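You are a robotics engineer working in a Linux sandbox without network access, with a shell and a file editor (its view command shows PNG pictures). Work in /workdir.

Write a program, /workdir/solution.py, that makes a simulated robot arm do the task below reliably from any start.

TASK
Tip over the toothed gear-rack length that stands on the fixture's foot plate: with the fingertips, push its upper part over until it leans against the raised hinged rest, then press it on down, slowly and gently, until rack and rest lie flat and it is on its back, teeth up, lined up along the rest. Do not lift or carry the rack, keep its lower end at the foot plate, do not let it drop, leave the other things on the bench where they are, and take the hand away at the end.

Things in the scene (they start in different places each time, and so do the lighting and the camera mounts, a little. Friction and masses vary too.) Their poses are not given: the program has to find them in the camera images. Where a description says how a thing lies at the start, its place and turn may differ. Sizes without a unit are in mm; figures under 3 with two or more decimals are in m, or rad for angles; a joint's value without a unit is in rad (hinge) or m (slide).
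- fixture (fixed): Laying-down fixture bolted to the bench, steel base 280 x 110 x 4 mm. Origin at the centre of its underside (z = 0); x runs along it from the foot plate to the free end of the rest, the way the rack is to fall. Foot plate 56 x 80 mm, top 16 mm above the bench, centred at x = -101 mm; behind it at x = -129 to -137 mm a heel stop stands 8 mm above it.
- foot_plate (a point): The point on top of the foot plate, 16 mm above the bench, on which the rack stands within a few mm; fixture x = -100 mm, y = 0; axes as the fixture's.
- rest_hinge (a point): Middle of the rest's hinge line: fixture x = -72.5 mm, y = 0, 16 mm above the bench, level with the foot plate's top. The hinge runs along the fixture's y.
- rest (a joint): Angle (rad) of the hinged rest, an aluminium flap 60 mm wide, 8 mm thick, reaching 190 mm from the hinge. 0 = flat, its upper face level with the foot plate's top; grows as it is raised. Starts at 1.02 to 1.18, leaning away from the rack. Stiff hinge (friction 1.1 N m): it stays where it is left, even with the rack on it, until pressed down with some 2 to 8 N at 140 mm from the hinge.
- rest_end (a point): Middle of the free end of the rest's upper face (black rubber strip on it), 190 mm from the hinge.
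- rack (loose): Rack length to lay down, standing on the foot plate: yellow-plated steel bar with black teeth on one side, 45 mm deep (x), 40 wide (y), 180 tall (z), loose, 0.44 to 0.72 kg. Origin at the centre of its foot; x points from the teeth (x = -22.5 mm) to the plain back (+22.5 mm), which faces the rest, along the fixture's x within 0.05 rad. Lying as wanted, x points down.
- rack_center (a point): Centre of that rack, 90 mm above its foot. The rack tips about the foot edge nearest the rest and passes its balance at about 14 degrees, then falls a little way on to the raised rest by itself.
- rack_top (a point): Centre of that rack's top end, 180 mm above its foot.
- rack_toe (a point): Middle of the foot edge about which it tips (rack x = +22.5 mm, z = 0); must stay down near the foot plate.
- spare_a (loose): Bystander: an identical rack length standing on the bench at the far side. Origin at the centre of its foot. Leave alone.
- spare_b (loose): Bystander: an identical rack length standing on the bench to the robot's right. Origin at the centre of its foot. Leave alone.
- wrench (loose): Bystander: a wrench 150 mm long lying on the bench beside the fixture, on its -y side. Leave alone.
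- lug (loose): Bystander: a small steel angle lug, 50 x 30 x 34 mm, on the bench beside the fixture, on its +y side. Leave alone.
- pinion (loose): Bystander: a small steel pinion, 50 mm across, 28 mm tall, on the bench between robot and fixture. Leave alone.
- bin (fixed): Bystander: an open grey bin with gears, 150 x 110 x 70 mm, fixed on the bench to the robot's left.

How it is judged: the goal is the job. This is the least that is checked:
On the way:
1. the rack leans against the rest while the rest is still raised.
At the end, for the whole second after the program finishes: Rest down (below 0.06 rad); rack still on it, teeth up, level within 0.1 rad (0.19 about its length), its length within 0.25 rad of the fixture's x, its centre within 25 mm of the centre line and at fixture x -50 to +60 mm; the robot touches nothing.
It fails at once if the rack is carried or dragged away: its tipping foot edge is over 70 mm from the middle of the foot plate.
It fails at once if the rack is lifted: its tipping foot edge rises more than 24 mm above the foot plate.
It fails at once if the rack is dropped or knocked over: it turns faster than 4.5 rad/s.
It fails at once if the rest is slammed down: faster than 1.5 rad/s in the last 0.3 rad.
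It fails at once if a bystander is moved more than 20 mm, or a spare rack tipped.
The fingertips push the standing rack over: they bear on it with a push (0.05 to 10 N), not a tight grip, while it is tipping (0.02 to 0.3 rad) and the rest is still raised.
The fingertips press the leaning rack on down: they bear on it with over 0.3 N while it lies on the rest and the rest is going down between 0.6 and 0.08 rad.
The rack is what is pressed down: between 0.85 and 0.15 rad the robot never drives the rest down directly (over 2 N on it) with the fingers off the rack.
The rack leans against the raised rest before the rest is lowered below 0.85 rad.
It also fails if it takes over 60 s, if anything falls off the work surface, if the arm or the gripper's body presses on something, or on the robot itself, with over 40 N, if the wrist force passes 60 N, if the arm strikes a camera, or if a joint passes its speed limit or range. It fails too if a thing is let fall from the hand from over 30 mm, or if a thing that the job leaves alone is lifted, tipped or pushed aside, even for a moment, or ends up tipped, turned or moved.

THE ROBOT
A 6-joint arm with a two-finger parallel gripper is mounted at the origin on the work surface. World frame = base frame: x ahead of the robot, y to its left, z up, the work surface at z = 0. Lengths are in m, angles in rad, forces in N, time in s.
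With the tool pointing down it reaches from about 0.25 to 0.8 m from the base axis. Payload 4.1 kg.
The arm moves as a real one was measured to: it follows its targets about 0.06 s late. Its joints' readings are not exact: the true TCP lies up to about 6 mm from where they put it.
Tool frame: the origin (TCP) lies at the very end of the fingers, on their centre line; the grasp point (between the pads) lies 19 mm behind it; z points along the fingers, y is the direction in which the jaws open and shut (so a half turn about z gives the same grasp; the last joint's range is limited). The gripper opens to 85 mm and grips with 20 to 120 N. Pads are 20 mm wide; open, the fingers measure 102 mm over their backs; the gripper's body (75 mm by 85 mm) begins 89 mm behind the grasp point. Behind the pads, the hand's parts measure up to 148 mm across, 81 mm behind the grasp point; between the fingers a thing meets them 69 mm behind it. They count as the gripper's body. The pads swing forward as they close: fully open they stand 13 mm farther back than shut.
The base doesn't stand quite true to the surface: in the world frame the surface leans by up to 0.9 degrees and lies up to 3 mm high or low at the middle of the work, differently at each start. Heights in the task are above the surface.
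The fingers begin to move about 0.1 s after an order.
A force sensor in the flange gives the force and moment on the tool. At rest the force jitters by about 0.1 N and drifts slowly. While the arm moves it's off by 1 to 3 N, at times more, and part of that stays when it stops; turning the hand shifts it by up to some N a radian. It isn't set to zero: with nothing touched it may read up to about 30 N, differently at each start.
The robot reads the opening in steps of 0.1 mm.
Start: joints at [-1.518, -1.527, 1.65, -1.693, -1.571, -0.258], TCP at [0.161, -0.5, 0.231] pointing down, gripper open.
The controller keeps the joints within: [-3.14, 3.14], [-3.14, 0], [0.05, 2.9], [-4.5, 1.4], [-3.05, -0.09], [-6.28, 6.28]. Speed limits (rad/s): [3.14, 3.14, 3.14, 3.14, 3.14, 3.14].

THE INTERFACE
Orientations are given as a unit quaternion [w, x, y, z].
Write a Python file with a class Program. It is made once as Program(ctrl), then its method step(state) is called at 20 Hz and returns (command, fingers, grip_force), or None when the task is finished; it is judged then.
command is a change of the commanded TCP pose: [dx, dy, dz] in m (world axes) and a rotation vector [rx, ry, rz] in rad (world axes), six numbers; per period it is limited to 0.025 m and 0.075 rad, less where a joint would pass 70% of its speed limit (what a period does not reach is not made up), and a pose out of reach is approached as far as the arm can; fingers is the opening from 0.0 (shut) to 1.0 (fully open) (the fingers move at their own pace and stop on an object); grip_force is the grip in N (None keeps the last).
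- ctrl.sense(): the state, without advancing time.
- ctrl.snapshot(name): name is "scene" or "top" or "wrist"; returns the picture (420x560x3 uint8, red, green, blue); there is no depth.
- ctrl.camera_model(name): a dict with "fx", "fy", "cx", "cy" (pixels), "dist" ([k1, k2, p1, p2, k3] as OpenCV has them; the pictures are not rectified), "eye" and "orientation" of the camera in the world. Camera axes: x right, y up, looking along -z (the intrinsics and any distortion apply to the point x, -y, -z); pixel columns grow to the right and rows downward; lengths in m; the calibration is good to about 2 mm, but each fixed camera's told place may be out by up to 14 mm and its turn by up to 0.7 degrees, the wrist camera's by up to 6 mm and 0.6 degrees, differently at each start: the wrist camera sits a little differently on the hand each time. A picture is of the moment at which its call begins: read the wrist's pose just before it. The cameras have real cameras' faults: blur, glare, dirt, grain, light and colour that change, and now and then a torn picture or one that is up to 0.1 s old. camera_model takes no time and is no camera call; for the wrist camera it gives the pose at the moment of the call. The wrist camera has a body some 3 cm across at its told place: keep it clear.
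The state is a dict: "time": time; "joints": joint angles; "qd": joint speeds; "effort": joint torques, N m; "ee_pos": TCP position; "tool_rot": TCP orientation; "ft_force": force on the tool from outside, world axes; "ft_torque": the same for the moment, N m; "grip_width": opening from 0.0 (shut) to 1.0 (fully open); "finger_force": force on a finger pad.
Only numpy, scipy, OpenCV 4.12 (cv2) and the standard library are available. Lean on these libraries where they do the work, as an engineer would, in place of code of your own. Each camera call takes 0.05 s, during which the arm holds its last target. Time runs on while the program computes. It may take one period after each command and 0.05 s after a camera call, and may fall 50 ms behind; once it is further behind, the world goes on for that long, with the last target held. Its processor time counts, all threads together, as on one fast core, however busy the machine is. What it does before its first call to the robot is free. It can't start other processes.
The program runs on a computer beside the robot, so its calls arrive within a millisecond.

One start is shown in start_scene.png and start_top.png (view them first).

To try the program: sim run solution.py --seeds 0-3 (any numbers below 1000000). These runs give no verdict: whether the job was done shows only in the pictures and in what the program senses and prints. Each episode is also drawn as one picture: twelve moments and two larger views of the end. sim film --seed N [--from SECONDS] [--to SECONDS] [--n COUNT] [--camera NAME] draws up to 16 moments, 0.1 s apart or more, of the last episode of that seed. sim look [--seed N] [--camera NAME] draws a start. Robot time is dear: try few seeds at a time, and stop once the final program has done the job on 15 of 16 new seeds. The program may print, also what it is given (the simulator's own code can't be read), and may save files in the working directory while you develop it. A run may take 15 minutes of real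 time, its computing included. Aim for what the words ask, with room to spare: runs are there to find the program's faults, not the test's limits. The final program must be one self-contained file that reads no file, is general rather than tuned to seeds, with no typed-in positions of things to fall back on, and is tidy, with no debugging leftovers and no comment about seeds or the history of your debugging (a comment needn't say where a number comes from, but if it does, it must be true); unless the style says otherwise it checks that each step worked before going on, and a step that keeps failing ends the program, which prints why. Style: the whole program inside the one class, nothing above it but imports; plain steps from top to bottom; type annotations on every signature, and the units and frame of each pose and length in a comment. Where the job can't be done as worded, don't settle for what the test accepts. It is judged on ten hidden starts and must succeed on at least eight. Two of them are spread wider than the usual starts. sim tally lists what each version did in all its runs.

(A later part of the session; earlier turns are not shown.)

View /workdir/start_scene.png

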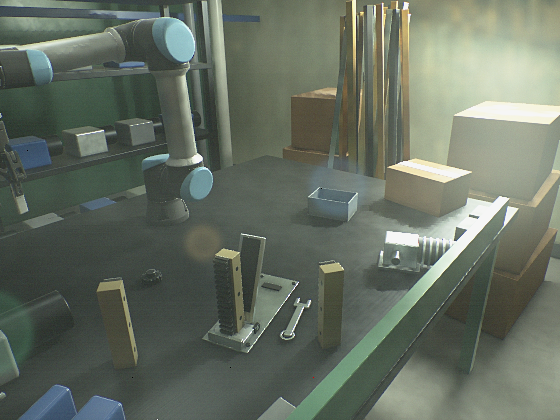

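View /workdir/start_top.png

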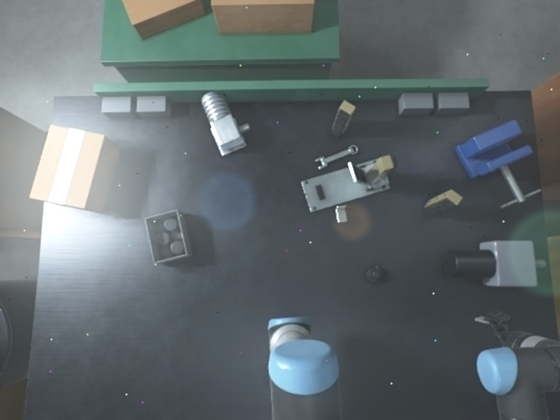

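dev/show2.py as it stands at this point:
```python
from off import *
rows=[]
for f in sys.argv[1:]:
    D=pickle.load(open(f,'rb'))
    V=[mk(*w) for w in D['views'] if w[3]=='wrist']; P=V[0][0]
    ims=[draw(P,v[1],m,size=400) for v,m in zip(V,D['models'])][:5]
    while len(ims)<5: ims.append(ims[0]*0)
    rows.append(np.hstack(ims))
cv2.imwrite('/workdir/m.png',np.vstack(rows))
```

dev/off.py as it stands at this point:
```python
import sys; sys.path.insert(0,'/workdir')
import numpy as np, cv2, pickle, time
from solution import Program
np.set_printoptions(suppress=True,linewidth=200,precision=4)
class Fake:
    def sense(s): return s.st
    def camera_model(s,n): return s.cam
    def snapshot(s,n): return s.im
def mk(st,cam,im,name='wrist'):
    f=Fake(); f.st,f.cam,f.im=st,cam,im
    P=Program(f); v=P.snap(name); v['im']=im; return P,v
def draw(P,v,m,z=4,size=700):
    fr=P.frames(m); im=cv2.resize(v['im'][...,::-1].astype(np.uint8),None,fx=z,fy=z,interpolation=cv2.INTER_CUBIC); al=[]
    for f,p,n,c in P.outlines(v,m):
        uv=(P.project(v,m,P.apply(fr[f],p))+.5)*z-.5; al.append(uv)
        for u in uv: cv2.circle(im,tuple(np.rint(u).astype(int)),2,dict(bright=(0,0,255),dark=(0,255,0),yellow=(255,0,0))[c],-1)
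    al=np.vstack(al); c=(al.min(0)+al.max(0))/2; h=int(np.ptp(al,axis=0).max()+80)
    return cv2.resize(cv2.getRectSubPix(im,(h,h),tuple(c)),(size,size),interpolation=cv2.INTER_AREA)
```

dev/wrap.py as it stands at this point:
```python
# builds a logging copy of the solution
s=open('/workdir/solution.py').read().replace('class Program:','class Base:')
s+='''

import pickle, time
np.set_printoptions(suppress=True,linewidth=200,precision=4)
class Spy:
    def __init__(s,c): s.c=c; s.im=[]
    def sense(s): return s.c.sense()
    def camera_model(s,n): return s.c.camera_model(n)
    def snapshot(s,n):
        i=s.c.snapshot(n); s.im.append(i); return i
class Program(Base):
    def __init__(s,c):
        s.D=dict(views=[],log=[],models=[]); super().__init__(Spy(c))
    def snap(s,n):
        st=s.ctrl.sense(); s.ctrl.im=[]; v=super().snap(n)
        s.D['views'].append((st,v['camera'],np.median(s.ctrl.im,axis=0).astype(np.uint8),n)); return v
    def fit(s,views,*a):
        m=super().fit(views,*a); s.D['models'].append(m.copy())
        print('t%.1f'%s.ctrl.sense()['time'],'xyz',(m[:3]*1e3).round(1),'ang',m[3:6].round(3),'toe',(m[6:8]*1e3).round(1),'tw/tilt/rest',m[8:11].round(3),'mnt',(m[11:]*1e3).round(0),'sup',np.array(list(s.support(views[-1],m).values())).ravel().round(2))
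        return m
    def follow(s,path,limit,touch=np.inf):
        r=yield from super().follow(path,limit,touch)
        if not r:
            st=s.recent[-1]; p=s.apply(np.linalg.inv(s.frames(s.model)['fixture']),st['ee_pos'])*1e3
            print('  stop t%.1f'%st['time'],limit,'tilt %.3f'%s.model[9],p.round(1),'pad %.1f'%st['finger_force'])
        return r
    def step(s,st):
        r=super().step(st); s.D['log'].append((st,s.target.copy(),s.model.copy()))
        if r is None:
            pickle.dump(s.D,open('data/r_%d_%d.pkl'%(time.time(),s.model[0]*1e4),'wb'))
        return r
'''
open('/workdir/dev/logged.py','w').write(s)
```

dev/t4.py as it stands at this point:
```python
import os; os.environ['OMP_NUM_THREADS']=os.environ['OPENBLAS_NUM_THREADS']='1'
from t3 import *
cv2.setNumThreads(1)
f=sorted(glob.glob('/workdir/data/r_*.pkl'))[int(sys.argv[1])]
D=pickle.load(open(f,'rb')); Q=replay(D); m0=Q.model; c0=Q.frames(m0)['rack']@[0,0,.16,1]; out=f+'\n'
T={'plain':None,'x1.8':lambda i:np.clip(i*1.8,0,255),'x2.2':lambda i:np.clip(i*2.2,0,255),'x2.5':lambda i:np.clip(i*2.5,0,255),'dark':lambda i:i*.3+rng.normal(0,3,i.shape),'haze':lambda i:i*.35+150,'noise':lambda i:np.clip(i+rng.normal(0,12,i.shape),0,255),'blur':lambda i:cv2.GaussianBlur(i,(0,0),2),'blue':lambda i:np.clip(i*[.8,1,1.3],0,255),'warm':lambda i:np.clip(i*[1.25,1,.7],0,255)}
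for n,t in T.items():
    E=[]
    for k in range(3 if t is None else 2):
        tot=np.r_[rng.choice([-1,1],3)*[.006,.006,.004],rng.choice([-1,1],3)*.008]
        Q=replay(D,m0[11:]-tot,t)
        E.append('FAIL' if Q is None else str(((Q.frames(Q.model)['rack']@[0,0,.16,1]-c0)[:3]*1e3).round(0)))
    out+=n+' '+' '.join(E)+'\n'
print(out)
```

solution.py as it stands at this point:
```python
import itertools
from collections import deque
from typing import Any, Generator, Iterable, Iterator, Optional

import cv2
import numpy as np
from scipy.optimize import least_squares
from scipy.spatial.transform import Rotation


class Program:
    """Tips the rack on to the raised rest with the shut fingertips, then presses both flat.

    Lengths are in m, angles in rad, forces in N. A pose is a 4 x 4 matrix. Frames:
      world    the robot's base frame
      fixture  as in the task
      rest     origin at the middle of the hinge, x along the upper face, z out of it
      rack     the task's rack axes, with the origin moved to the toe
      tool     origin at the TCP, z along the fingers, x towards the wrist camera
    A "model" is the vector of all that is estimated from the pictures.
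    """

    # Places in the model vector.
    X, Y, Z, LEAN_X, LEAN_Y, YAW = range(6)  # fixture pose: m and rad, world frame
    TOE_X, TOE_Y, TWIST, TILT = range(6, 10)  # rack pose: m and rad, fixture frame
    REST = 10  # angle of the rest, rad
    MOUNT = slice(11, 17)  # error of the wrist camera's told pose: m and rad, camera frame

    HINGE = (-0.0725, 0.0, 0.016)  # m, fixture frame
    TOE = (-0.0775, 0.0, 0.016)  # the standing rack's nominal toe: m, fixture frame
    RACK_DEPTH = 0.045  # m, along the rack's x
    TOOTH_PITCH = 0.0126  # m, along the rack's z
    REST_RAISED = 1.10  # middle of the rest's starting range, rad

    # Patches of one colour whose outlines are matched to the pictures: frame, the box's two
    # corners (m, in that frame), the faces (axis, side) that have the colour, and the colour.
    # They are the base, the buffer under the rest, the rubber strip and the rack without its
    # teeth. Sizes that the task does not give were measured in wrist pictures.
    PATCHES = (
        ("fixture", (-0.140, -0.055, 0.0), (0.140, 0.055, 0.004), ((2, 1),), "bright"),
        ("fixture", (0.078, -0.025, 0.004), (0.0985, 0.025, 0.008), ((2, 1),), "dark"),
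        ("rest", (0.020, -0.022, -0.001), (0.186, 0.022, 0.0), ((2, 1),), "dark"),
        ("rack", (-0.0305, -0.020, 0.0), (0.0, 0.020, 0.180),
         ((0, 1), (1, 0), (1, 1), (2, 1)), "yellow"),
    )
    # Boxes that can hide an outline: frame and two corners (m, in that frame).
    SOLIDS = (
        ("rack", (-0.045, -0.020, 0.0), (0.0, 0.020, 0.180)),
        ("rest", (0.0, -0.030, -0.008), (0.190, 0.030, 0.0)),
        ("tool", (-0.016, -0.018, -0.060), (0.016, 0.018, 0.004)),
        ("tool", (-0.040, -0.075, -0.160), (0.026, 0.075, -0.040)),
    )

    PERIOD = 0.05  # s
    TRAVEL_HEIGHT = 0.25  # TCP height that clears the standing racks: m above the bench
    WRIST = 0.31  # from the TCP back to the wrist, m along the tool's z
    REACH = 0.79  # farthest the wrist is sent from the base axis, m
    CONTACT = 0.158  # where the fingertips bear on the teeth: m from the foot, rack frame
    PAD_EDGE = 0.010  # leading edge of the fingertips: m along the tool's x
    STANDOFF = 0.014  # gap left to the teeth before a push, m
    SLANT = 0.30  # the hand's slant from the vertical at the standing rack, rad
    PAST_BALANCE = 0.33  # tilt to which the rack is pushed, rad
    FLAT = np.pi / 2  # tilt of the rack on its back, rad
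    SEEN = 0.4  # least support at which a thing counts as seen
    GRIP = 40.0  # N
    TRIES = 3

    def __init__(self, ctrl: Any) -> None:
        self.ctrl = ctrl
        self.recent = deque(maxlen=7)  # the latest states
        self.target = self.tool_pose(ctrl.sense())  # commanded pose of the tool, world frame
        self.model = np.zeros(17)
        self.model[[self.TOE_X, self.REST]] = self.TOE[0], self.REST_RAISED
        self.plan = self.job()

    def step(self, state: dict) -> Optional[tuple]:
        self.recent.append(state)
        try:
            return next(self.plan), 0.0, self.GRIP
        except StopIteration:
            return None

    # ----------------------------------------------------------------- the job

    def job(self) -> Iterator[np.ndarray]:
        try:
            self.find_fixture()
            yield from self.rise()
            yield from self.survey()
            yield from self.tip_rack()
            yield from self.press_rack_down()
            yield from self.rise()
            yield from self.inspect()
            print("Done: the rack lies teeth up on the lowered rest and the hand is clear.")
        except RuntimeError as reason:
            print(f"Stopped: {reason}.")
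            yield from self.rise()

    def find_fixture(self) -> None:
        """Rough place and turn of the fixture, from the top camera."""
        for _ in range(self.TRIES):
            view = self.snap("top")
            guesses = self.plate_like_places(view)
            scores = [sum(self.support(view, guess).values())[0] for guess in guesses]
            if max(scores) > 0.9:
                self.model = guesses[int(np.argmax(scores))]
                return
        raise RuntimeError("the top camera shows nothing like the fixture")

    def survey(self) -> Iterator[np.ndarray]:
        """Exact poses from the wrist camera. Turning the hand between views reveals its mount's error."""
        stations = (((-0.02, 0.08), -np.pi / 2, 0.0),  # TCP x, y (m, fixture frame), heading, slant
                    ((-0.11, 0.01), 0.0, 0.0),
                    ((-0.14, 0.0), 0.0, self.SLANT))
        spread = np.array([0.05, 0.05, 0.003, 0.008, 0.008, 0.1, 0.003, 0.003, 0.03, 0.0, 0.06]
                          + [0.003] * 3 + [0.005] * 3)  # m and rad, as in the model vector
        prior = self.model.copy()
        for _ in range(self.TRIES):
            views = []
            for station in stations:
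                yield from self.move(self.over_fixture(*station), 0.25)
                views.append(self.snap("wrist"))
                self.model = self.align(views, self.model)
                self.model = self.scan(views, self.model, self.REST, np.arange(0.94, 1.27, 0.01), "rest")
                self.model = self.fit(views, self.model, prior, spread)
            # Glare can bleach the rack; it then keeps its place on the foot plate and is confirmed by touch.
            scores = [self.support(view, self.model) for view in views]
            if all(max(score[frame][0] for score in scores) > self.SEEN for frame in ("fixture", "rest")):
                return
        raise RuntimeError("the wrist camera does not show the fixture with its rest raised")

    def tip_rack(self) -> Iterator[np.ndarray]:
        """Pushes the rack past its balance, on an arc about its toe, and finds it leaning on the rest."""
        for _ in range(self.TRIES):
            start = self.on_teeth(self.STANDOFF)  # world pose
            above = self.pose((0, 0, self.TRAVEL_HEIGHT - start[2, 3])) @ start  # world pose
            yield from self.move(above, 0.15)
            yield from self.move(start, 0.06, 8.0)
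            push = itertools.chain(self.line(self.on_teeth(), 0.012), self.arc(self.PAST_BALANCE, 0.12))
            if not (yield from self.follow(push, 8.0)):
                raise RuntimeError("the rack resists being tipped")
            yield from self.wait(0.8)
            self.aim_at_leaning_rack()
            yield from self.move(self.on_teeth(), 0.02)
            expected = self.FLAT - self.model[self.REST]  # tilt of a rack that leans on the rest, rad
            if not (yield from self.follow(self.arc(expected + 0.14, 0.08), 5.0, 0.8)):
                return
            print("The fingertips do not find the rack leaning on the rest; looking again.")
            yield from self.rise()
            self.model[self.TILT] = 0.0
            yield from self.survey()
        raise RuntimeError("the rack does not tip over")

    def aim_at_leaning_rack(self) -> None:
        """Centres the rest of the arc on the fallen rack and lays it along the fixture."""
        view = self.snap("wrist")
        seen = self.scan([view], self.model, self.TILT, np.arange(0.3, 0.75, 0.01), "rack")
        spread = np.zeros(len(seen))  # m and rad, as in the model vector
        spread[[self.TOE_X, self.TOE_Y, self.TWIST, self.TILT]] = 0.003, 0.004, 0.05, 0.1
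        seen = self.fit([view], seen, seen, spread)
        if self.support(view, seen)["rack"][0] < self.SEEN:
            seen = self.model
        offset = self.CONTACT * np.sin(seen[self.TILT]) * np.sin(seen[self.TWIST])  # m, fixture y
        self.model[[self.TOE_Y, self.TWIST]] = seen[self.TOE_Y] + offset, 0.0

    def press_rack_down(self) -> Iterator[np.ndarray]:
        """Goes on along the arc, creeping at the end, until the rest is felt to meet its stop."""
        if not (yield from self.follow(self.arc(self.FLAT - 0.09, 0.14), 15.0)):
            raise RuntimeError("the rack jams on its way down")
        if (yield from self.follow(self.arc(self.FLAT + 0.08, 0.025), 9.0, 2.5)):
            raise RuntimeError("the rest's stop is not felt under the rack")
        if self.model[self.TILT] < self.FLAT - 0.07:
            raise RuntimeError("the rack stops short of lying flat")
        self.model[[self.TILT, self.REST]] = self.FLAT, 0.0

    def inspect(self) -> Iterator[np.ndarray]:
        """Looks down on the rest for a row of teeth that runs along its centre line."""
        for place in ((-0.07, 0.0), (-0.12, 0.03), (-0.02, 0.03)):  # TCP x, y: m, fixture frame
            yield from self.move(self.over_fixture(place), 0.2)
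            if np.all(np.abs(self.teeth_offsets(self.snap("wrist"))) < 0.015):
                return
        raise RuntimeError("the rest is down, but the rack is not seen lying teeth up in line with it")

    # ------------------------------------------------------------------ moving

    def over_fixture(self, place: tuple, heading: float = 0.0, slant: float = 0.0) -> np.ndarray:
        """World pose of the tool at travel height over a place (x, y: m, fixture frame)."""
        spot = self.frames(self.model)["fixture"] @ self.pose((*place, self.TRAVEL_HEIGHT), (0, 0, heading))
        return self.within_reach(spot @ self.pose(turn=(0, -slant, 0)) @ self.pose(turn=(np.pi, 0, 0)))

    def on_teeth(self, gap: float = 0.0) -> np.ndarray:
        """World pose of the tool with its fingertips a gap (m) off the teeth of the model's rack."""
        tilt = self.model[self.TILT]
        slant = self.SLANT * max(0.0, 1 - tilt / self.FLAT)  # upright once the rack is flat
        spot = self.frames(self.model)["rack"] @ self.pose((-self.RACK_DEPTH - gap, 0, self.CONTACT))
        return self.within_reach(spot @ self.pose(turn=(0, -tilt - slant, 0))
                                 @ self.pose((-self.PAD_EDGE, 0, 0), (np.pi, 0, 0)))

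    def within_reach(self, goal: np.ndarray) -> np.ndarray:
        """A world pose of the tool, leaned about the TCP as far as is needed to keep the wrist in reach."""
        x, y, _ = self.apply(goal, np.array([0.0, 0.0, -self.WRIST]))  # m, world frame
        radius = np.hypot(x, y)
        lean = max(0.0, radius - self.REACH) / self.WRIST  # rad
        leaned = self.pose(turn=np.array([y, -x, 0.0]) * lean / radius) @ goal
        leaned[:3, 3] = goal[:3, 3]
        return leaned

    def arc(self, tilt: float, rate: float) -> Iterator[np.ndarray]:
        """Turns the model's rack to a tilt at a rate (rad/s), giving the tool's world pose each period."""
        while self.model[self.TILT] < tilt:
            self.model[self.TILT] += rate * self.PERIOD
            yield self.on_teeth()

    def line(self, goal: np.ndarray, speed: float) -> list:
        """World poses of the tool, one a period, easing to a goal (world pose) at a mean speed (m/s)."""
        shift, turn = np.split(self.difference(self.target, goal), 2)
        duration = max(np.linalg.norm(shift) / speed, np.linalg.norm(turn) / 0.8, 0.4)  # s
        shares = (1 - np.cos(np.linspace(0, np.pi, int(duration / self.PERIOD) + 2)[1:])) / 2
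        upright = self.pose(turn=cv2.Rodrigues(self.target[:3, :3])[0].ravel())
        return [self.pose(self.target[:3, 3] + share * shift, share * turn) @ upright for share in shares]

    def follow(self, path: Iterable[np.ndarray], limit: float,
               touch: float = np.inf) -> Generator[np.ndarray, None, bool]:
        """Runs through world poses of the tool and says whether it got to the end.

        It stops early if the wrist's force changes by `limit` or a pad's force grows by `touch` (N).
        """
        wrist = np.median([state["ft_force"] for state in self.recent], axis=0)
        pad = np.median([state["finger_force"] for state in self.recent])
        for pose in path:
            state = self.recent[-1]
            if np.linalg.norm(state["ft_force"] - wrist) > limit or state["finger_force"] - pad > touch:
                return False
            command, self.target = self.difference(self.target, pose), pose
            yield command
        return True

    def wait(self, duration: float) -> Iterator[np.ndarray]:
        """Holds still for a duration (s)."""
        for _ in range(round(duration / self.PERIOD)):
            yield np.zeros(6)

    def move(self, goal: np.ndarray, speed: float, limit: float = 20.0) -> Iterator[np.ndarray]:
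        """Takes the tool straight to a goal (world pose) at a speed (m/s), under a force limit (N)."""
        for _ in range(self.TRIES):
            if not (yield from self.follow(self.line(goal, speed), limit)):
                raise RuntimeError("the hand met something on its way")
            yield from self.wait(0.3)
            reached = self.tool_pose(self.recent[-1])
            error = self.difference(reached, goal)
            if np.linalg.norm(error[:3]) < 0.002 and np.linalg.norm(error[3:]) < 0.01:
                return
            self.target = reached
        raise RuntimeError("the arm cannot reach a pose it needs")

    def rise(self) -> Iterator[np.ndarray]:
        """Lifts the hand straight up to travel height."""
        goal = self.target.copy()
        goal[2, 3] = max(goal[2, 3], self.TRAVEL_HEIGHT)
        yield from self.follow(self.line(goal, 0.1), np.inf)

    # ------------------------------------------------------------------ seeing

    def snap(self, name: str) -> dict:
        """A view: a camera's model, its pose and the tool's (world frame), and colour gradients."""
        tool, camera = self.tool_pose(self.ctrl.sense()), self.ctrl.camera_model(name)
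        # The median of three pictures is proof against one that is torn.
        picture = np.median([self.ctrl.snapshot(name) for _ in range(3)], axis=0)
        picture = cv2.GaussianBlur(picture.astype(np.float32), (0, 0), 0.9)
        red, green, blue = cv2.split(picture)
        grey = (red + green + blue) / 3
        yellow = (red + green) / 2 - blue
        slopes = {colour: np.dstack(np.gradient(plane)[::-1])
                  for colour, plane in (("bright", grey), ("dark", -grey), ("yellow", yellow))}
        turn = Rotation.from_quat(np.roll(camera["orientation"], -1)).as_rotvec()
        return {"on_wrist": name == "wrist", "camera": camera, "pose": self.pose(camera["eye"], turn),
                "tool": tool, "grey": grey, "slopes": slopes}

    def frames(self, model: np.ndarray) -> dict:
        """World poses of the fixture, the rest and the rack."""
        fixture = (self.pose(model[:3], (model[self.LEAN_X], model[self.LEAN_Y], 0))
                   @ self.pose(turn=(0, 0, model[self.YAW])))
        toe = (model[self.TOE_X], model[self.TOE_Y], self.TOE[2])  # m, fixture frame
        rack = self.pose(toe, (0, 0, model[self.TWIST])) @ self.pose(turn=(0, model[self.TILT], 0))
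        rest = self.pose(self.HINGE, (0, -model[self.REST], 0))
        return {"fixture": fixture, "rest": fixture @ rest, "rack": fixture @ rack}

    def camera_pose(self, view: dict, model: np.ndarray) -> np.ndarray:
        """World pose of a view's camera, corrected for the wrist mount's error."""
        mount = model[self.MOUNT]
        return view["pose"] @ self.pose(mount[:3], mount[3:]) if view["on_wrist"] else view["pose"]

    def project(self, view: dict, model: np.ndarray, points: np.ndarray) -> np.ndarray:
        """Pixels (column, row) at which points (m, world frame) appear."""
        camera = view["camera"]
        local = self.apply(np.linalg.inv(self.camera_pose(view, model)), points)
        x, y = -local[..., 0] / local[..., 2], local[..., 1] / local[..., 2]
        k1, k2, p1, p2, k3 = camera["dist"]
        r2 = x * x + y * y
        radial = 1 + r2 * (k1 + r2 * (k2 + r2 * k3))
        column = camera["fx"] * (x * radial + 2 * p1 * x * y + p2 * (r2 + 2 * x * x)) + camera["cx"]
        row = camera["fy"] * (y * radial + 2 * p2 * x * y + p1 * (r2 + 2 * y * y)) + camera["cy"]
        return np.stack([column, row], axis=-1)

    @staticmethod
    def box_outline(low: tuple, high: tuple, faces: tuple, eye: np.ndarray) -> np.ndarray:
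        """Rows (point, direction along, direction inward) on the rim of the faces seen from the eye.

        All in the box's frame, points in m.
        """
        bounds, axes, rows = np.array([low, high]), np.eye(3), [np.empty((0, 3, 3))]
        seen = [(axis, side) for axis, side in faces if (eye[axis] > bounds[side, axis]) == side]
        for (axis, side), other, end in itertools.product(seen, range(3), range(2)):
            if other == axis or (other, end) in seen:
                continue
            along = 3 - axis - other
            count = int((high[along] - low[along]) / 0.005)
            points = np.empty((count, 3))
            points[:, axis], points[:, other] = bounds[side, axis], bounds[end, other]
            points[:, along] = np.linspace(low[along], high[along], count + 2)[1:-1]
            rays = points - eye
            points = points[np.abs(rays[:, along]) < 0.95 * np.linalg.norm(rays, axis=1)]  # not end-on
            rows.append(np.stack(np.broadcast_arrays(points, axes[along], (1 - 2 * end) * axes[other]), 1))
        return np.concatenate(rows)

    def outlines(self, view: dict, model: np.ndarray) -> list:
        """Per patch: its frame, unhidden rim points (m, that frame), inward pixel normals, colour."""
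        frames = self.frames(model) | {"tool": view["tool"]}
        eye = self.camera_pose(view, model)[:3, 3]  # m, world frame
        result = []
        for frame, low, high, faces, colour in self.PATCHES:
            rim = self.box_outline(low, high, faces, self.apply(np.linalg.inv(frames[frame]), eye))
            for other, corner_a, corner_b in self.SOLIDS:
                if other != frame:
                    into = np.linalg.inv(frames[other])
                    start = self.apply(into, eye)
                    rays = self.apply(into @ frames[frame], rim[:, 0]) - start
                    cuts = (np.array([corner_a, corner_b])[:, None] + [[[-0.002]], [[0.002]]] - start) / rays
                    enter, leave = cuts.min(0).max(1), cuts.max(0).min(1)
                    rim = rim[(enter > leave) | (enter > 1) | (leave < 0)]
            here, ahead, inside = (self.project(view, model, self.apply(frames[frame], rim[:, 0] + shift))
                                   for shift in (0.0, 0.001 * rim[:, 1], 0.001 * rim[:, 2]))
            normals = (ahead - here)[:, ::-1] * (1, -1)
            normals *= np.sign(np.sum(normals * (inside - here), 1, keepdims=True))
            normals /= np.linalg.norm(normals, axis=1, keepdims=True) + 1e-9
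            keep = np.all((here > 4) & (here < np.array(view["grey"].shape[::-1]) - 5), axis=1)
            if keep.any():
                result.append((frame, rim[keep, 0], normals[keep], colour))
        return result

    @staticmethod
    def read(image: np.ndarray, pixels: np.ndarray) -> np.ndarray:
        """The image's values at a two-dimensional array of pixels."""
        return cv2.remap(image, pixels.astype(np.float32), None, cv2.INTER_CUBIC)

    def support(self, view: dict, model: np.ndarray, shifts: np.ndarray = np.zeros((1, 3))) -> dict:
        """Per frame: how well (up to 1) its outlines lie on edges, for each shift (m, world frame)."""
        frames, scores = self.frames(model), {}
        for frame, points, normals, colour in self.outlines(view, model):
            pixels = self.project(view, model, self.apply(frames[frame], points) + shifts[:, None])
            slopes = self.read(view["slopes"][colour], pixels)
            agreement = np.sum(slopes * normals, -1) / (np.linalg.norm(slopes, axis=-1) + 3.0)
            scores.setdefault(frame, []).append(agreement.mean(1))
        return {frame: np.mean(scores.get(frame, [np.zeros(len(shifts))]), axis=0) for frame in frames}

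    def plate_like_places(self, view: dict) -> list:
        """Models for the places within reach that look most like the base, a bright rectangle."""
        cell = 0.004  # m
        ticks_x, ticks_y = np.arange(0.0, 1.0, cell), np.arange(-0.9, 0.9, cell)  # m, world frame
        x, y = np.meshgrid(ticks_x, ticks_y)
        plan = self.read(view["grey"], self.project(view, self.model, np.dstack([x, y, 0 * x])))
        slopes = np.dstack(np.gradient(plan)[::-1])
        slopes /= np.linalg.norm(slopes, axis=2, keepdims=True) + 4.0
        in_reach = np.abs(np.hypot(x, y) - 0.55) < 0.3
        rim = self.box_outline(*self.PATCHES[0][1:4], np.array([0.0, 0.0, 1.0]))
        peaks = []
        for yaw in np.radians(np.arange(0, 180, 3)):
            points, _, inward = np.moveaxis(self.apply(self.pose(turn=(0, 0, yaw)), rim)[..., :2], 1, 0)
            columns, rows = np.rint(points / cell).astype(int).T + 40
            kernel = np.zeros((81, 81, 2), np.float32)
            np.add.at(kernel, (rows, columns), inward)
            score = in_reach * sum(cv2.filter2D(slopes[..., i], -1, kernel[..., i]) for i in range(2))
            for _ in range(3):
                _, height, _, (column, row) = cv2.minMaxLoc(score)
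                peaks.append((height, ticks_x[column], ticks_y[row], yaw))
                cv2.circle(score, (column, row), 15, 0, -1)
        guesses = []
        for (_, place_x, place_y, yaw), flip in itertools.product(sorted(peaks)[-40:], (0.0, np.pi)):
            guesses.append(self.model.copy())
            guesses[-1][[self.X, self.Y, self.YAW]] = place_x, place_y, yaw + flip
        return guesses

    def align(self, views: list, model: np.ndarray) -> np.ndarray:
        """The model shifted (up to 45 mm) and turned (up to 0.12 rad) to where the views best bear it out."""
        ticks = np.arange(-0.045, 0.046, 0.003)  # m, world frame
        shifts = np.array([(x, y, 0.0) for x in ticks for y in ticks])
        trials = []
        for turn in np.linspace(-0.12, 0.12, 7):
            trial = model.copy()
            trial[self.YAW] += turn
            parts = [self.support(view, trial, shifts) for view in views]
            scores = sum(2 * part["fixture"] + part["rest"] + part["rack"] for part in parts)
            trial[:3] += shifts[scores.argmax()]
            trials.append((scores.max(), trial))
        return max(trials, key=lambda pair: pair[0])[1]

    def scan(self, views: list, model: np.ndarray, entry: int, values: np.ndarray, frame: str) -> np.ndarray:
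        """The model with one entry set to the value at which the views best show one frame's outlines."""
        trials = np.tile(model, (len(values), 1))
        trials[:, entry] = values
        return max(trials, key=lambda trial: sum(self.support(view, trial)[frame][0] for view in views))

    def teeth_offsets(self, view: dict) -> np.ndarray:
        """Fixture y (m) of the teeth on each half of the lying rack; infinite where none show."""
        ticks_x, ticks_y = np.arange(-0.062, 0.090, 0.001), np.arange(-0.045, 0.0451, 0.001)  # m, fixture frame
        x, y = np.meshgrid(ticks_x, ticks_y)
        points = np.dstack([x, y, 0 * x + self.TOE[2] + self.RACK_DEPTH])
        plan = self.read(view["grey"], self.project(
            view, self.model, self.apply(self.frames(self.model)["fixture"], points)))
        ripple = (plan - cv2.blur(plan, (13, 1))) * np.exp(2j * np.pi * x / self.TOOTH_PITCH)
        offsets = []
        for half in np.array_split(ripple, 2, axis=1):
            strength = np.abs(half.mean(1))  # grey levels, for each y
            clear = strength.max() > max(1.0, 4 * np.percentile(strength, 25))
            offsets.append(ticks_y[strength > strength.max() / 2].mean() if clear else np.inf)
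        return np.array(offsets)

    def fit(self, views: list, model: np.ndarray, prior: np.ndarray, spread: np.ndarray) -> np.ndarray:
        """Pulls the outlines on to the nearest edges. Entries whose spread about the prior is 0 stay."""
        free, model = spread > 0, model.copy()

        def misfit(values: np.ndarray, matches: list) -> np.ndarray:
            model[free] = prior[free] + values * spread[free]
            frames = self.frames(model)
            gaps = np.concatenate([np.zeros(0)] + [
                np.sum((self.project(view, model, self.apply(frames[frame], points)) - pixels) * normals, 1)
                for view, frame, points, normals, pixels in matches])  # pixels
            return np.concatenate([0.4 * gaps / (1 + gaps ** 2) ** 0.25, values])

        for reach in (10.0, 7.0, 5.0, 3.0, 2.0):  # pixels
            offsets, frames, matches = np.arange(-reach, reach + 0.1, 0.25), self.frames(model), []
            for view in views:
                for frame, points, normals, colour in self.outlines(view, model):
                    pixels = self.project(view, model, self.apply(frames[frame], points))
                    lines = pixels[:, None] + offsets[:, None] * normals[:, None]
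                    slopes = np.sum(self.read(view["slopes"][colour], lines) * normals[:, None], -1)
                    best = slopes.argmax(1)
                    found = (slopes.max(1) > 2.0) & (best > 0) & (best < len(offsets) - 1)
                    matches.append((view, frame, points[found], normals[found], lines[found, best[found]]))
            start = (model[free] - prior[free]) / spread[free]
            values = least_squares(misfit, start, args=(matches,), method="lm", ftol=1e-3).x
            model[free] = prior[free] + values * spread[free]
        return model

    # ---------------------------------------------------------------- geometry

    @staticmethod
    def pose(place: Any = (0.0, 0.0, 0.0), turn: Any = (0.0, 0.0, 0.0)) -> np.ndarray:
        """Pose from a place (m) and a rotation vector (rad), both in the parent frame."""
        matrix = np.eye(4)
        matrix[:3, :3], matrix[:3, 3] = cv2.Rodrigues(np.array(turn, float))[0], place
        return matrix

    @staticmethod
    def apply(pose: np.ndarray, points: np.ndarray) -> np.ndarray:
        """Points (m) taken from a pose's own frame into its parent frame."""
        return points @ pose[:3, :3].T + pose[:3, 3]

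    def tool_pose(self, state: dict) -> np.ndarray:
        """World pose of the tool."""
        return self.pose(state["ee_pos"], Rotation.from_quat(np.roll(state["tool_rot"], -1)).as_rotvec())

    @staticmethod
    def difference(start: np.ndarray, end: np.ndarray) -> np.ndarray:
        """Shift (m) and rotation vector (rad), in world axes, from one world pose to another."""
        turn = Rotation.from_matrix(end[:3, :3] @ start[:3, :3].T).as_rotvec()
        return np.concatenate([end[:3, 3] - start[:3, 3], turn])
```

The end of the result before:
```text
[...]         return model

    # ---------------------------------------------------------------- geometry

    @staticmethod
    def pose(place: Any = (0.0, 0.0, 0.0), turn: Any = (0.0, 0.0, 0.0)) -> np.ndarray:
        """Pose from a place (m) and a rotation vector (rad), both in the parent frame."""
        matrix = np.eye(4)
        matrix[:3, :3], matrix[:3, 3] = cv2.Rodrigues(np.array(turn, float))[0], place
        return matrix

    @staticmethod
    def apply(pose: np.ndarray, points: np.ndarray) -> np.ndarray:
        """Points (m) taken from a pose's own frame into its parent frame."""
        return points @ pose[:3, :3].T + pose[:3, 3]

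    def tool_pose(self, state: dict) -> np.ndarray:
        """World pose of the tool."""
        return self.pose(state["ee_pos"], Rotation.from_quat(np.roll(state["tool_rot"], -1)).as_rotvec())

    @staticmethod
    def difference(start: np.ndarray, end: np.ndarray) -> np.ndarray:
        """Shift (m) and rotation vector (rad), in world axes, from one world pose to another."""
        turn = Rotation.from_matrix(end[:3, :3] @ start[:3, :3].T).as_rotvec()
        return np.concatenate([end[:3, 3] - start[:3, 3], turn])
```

```bash
cd /workdir; python3 - <<'E'
s=open('solution.py').read()
def r(a,b):
    global s
    assert a in s,a
    s=s.replace(a,b)
r('''                    ((-0.11, 0.01), 0.0, 0.0),''','''                    ((-0.08, 0.06), -np.pi / 4, 0.0),
                    ((-0.11, 0.01), 0.0, 0.0),''')
r("were measured in wrist pictures","were estimated from wrist pictures")
r('''        upright = self.pose(turn=cv2.Rodrigues(self.target[:3, :3])[0].ravel())
        return [self.pose(self.target[:3, 3] + share * shift, share * turn) @ upright for share in shares]
''','''        place = self.target[:3, 3]  # m, world frame
        attitude = self.pose(-place) @ self.target  # the present world pose, moved to the origin
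        return [self.pose(place + share * shift, share * turn) @ attitude for share in shares]
''')
r("self.move(self.over_fixture(*station), 0.25)","self.move(self.over_fixture(*station), speed=0.25)")
r("self.move(above, 0.15)","self.move(above, speed=0.15)")
r("self.move(start, 0.06, 8.0)","self.move(start, speed=0.06, limit=8.0)")
r('''itertools.chain(self.line(self.on_teeth(), 0.012), self.arc(self.PAST_BALANCE, 0.12))''','''itertools.chain(self.line(self.on_teeth(), speed=0.012),
                                   self.arc(self.PAST_BALANCE, rate=0.12))  # world poses''')
r("self.follow(push, 8.0)","self.follow(push, limit=8.0)")
r("self.move(self.on_teeth(), 0.02)","self.move(self.on_teeth(), speed=0.02)")
r("self.arc(expected + 0.14, 0.08), 5.0, 0.8)):\n                return","self.arc(expected + 0.14, rate=0.08), limit=5.0, touch=0.8)):\n                return  # stopped by the leaning rack")
r("self.arc(self.FLAT - 0.09, 0.14), 15.0)","self.arc(self.FLAT - 0.09, rate=0.14), limit=15.0)")
r("self.arc(self.FLAT + 0.08, 0.025), 9.0, 2.5)","self.arc(self.FLAT + 0.08, rate=0.025), limit=9.0, touch=1.5)")
r("self.move(self.over_fixture(place), 0.2)","self.move(self.over_fixture(place), speed=0.2)")
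r("self.line(goal, 0.1), np.inf)","self.line(goal, speed=0.1), limit=np.inf)")
r('''< 0.015):
''','''< 0.015):  # m, fixture y
''')
r("Centres the rest of the arc on","Centres the remaining arc on")
r('''        spot = self.frames(self.model)["fixture"] @ self.pose((*place, self.TRAVEL_HEIGHT), (0, 0, heading))
''','''        fixture = self.frames(self.model)["fixture"]  # world pose
        spot = fixture @ self.pose((*place, self.TRAVEL_HEIGHT), (0, 0, heading))  # world pose
''')
r('''self.pose((-self.RACK_DEPTH - gap, 0, self.CONTACT))
''','''self.pose((-self.RACK_DEPTH - gap, 0, self.CONTACT))
''')
r('''        spot = self.frames(self.model)["rack"] @ self.pose((-self.RACK_DEPTH - gap, 0, self.CONTACT))
''','''        rack = self.frames(self.model)["rack"]  # world pose
        spot = rack @ self.pose((-self.RACK_DEPTH - gap, 0, self.CONTACT))  # world pose
''')
r("        radius = np.hypot(x, y)\n","        radius = np.hypot(x, y)  # m from the base axis\n")
r("lean / radius) @ goal\n","lean / radius) @ goal  # world pose\n")
r('''            reached = self.tool_pose(self.recent[-1])
            error = self.difference(reached, goal)
''','''            reached = self.tool_pose(self.recent[-1])  # world pose
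            error = self.difference(reached, goal)  # m and rad, world axes
''')
r("        goal = self.target.copy()\n","        goal = self.target.copy()  # world pose\n")
r("shift, turn = np.split(self.difference(self.target, goal), 2)\n","shift, turn = np.split(self.difference(self.target, goal), 2)  # m and rad, world axes\n")
r("        mount = model[self.MOUNT]\n","        mount = model[self.MOUNT]  # m and rad, camera frame\n")
r("self.camera_pose(view, model)), points)\n","self.camera_pose(view, model)), points)  # m, camera frame\n")
r("/ 0.005)\n","/ 0.005)  # a point every 0.005 m\n")
r('''                    cuts = (np.array([corner_a, corner_b])[:, None] + [[[-0.002]], [[0.002]]] - start) / rays
''','''                    box = np.array([corner_a, corner_b]) + [[-0.002], [0.002]]  # with a margin: m, its frame
                    cuts = (box[:, None] - start) / rays
''')
r("for shift in (0.0, 0.001 * rim[:, 1], 0.001 * rim[:, 2]))\n","for shift in (0.0, 0.001 * rim[:, 1], 0.001 * rim[:, 2]))  # m, its frame\n")
r("- 0.55) < 0.3\n","- 0.55) < 0.3  # 0.25 to 0.85 m from the base axis\n")
r("np.array([0.0, 0.0, 1.0]))\n","np.array([0.0, 0.0, 1.0]))  # m, fixture frame\n")
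r('''        ticks_x, ticks_y = np.arange(-0.062, 0.090, 0.001), np.arange(-0.045, 0.0451, 0.001)  # m, fixture frame
        x, y = np.meshgrid(ticks_x, ticks_y)
        points = np.dstack([x, y, 0 * x + self.TOE[2] + self.RACK_DEPTH])
''','''        ticks_y = np.arange(-0.045, 0.0451, 0.001)  # m, fixture frame
        x, y = np.meshgrid(np.arange(-0.062, 0.090, 0.001), ticks_y)  # m, fixture frame
        points = np.dstack([x, y, 0 * x + self.TOE[2] + self.RACK_DEPTH])  # tooth tips: m, fixture frame
''')
r('''    def job(self) -> Iterator[np.ndarray]:
''','''    def job(self) -> Iterator[np.ndarray]:
        """The steps in order. Each value given is one period's command (m and rad, world axes)."""
''')
r('''            return np.concatenate([0.4 * gaps''','''            # Large gaps are damped, since they are mostly false matches.
            return np.concatenate([0.4 * gaps''')
open('solution.py','w').write(s)
E
python3 - <<'E'
s=open('/workdir/dev/wrap.py').read()
s=s.replace("    def step(s,st):","""    def teeth_offsets(s,v):
        o=super().teeth_offsets(v); print('  teeth',o*1e3,'min elbow %.2f'%min(l[0]['joints'][2] for l in s.D['log'])); return o
    def step(s,st):""")
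open('/workdir/dev/wrap.py','w').write(s)
E
python3 dev/wrap.py; sed 's/REACH = 0.79/REACH = 0.70/' dev/logged.py > dev/short.py; sim run dev/short.py --seeds 60; sim run dev/logged.py --seeds 47
```

```text
seed 60: ran (36.39 s, 4.79 s of it while the program computed)
  peaks (forces smoothed over 0.04 s; joint_speed as a share of its limit): {'wrist_N': 7.53, 'joint_speed': 0.41}
  printed:
    t4.5 xyz [656.4 -95.4  -0.2] ang [-0.001 -0.008  1.994] toe [-76.2   0.7] tw/tilt/rest [0.009 0.    1.07 ] mnt [-0. -0.  0. -2.  2.  0.] sup [0.9  0.86 0.73]
    t6.5 xyz [651.5 -93.9  -0.1] ang [-0.003 -0.007  1.994] toe [-76.4   0.8] tw/tilt/rest [0.013 0.    1.073] mnt [-2. -3. -1. -4.  4.  1.] sup [0.91 0.88 0.73]
    t8.6 xyz [651.4 -93.9  -0.1] ang [-0.004 -0.008  1.994] toe [-76.4   1.1] tw/tilt/rest [0.015 0.    1.073] mnt [-3. -4. -1. -3.  3.  0.] sup [0.9  0.87 0.74]
    t11.8 xyz [651.4 -93.9   0.6] ang [-0.006 -0.01   1.993] toe [-76.5   1.2] tw/tilt/rest [0.017 0.    1.075] mnt [-3. -4. -1. -2.  2. -0.] sup [0.91 0.85 0.68]
    t19.2 xyz [651.4 -93.9   0.6] ang [-0.006 -0.01   1.993] toe [-76.8   0.5] tw/tilt/rest [0.03  0.431 1.075] mnt [-3. -4. -1. -2.  2. -0.] sup [0.91 0.4  0.37]
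      stop t22.2 5.0 tilt 0.518 [-48.8   2.1 173.9] pad 2.2
      stop t32.0 9.0 tilt 1.558 [70.7  1.6 64. ] pad 3.7
      teeth [2.5 3.5] min elbow 1.06
    Done: the rack lies teeth up on the lowered rest and the hand is clear.
seed 60 drawn, picture: /workdir/pics/film_7_60.png
1 run
seed 47: ran (35.62 s, 3.72 s of it while the program computed)
  peaks (forces smoothed over 0.04 s; joint_speed as a share of its limit): {'wrist_N': 7.12, 'joint_speed': 0.45}
  printed:
    t4.8 xyz [697.1 -75.2  -2.4] ang [-0.006  0.001  1.203] toe [-75.2  -0.7] tw/tilt/rest [0.006 0.    1.09 ] mnt [-0. -1.  2. -0.  2.  1.] sup [0.9  0.85 0.63]
    t6.8 xyz [695.9 -75.4  -2.3] ang [-0.009 -0.     1.202] toe [-75.4  -0.6] tw/tilt/rest [0.011 0.    1.091] mnt [ 1. -2.  2.  1.  4.  1.] sup [0.91 0.87 0.76]
    t9.1 xyz [695.9 -75.1  -2.4] ang [-0.012 -0.001  1.202] toe [-76.   -0.5] tw/tilt/rest [0.011 0.    1.095] mnt [ 1. -3.  2.  3.  5.  1.] sup [0.91 0.86 0.8 ]
    t11.1 xyz [695.9 -75.1  -1.5] ang [-0.013 -0.002  1.201] toe [-76.1  -0.5] tw/tilt/rest [0.016 0.    1.097] mnt [ 1. -4.  2.  4.  5. -0.] sup [0.91 0.79 0.77]
    t18.5 xyz [695.9 -75.1  -1.5] ang [-0.013 -0.002  1.201] toe [-76.   -0.1] tw/tilt/rest [0.015 0.491 1.097] mnt [ 1. -4.  2.  4.  5. -0.] sup [0.91 0.79 0.83]
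      stop t21.3 5.0 tilt 0.498 [-51.7   1.1 174.6] pad 2.6
      stop t31.3 9.0 tilt 1.560 [71.3  0.6 63.8] pad 3.5
      teeth [-1.5 -0.5] min elbow 0.96
    Done: the rack lies teeth up on the lowered rest and the hand is clear.
seed 47 drawn, picture: /workdir/pics/film_8_47.png
1 run
```

```bash
cd /workdir/dev; python3 show2.py $(ls ../data/r_* | tail -2); cd ..; sim film --seed 47 --from 14.8 --to 18.4 --n 16
```

View /workdir/m.png

View /workdir/pics/film_8_47.png

View /workdir/pics/film_7_60.png

```text
picture: /workdir/pics/part_0_47.png
```

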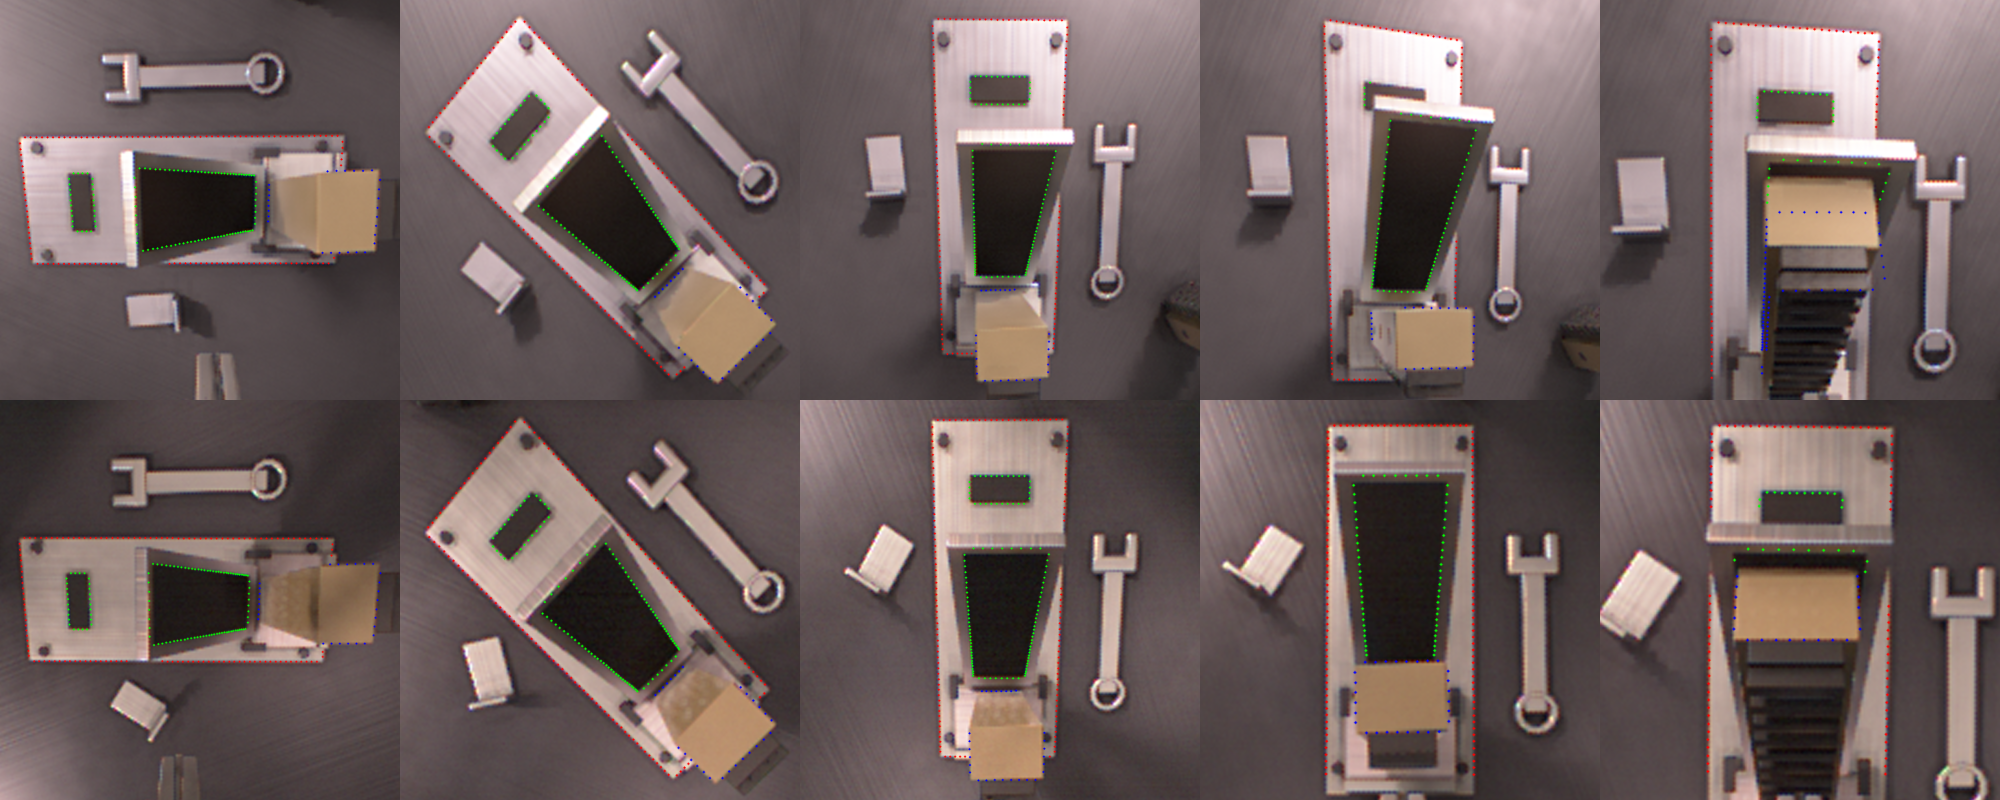

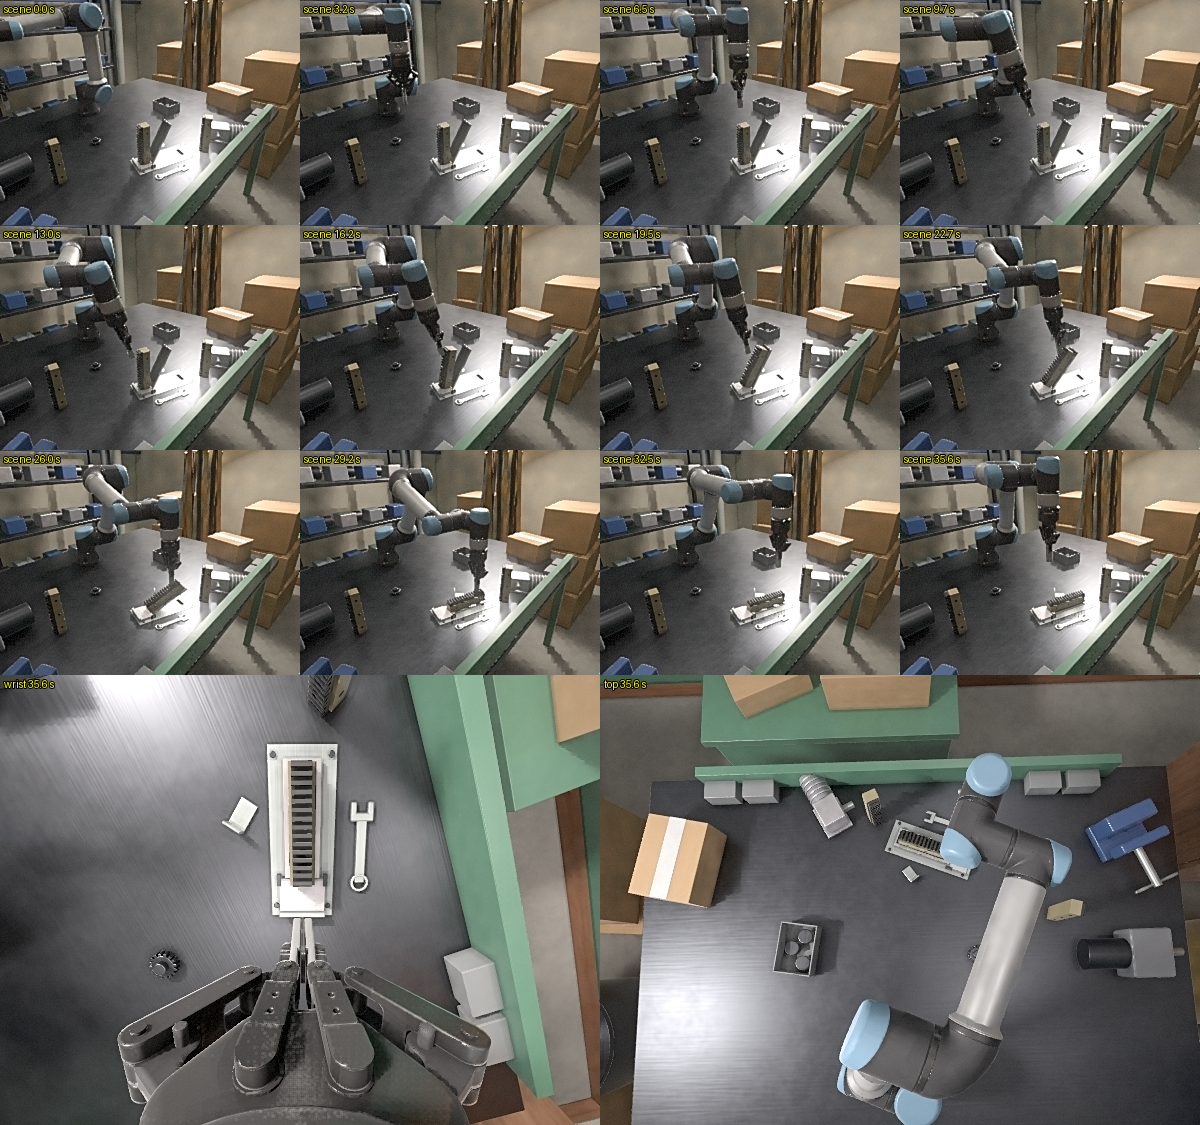

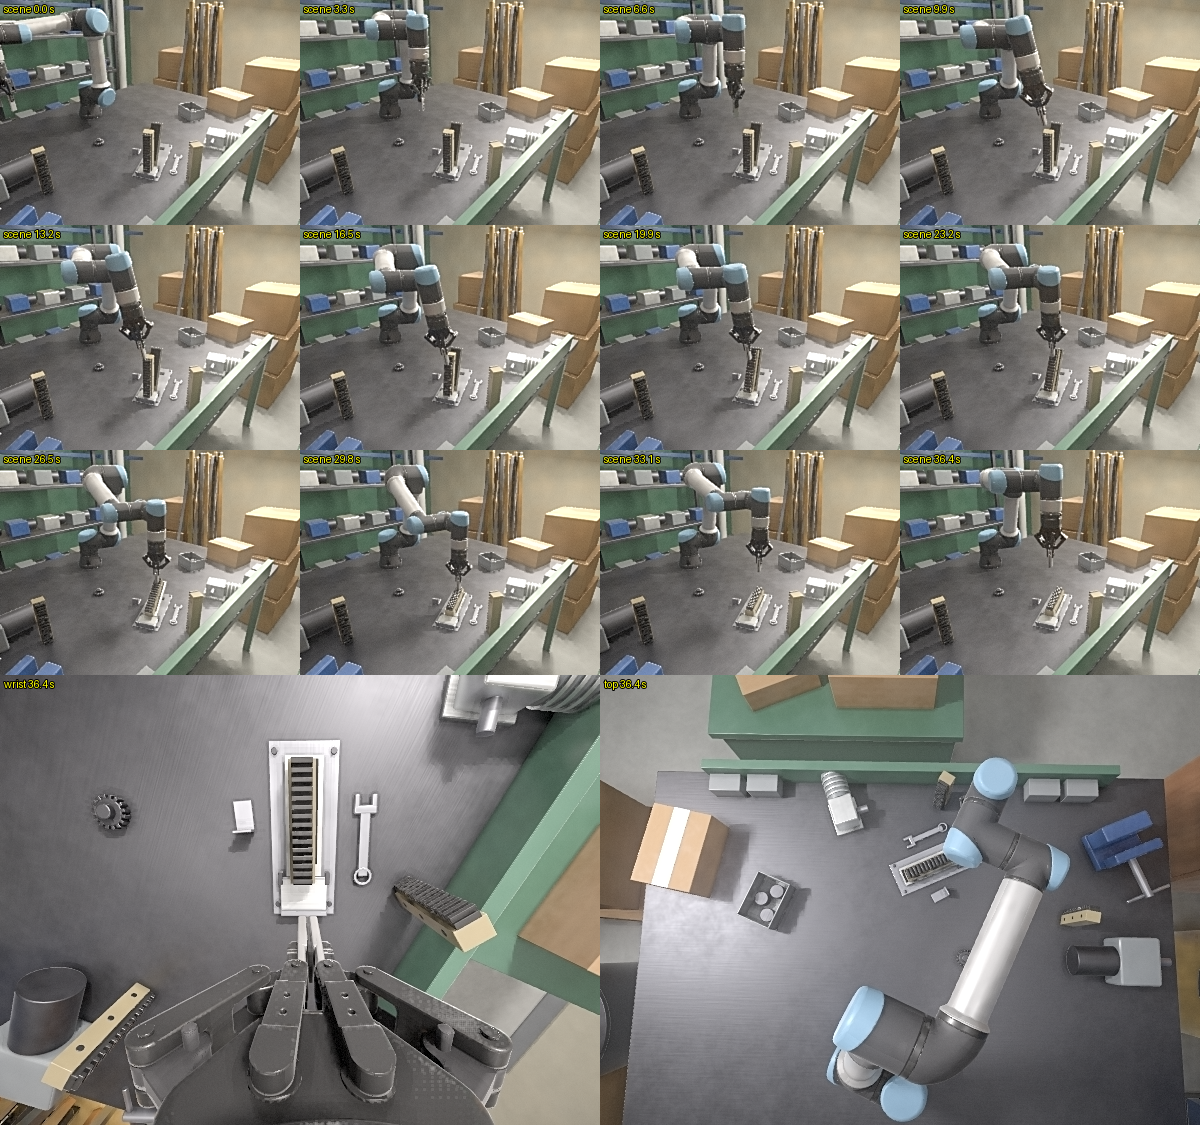

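```bash
cd /workdir; python3 - <<'E'
s=open('solution.py').read()
def r(a,b):
    global s
    assert a in s,a
    s=s.replace(a,b)
r('''            self.aim_at_leaning_rack()
            yield from self.move(self.on_teeth(), speed=0.02)
            expected = self.FLAT - self.model[self.REST]  # tilt of a rack that leans on the rest, rad
''','''            expected = self.FLAT - self.model[self.REST] + 0.025  # tilt when leaning on the rest, rad
            self.aim_at_leaning_rack(expected)
            yield from self.move(self.on_teeth(), speed=0.02)
''')
r("expected + 0.14","expected + 0.12")
r('''    def aim_at_leaning_rack(self) -> None:
        """Centres the remaining arc on the fallen rack and lays it along the fixture."""''','''    def aim_at_leaning_rack(self, tilt: float) -> None:
        """Centres the remaining arc on the rack, expected at a tilt (rad), and lays it along the fixture."""''')
r("np.arange(0.3, 0.75, 0.01)","tilt + np.arange(-0.04, 0.05, 0.01)")
open('solution.py','w').write(s)
E
cat > dev/t5.py <<'E'
from off import *
import glob
for f in sorted(glob.glob('/workdir/data/r_*.pkl'))[-2:]:
    D=pickle.load(open(f,'rb')); P,v=mk(*D['views'][5]); P.model=D['models'][3].copy(); P.model[9]=.33
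    P.aim_at_leaning_rack(P.FLAT-P.model[10]+.025); print(P.model[6:11])
E
cd dev; python3 t5.py; cd ..; awk 'length>112' solution.py
```

View /workdir/pics/part_0_47.png

```text
[-0.0765  0.002   0.      0.33    1.075 ]
[-0.0761  0.0011  0.      0.33    1.0967]
```

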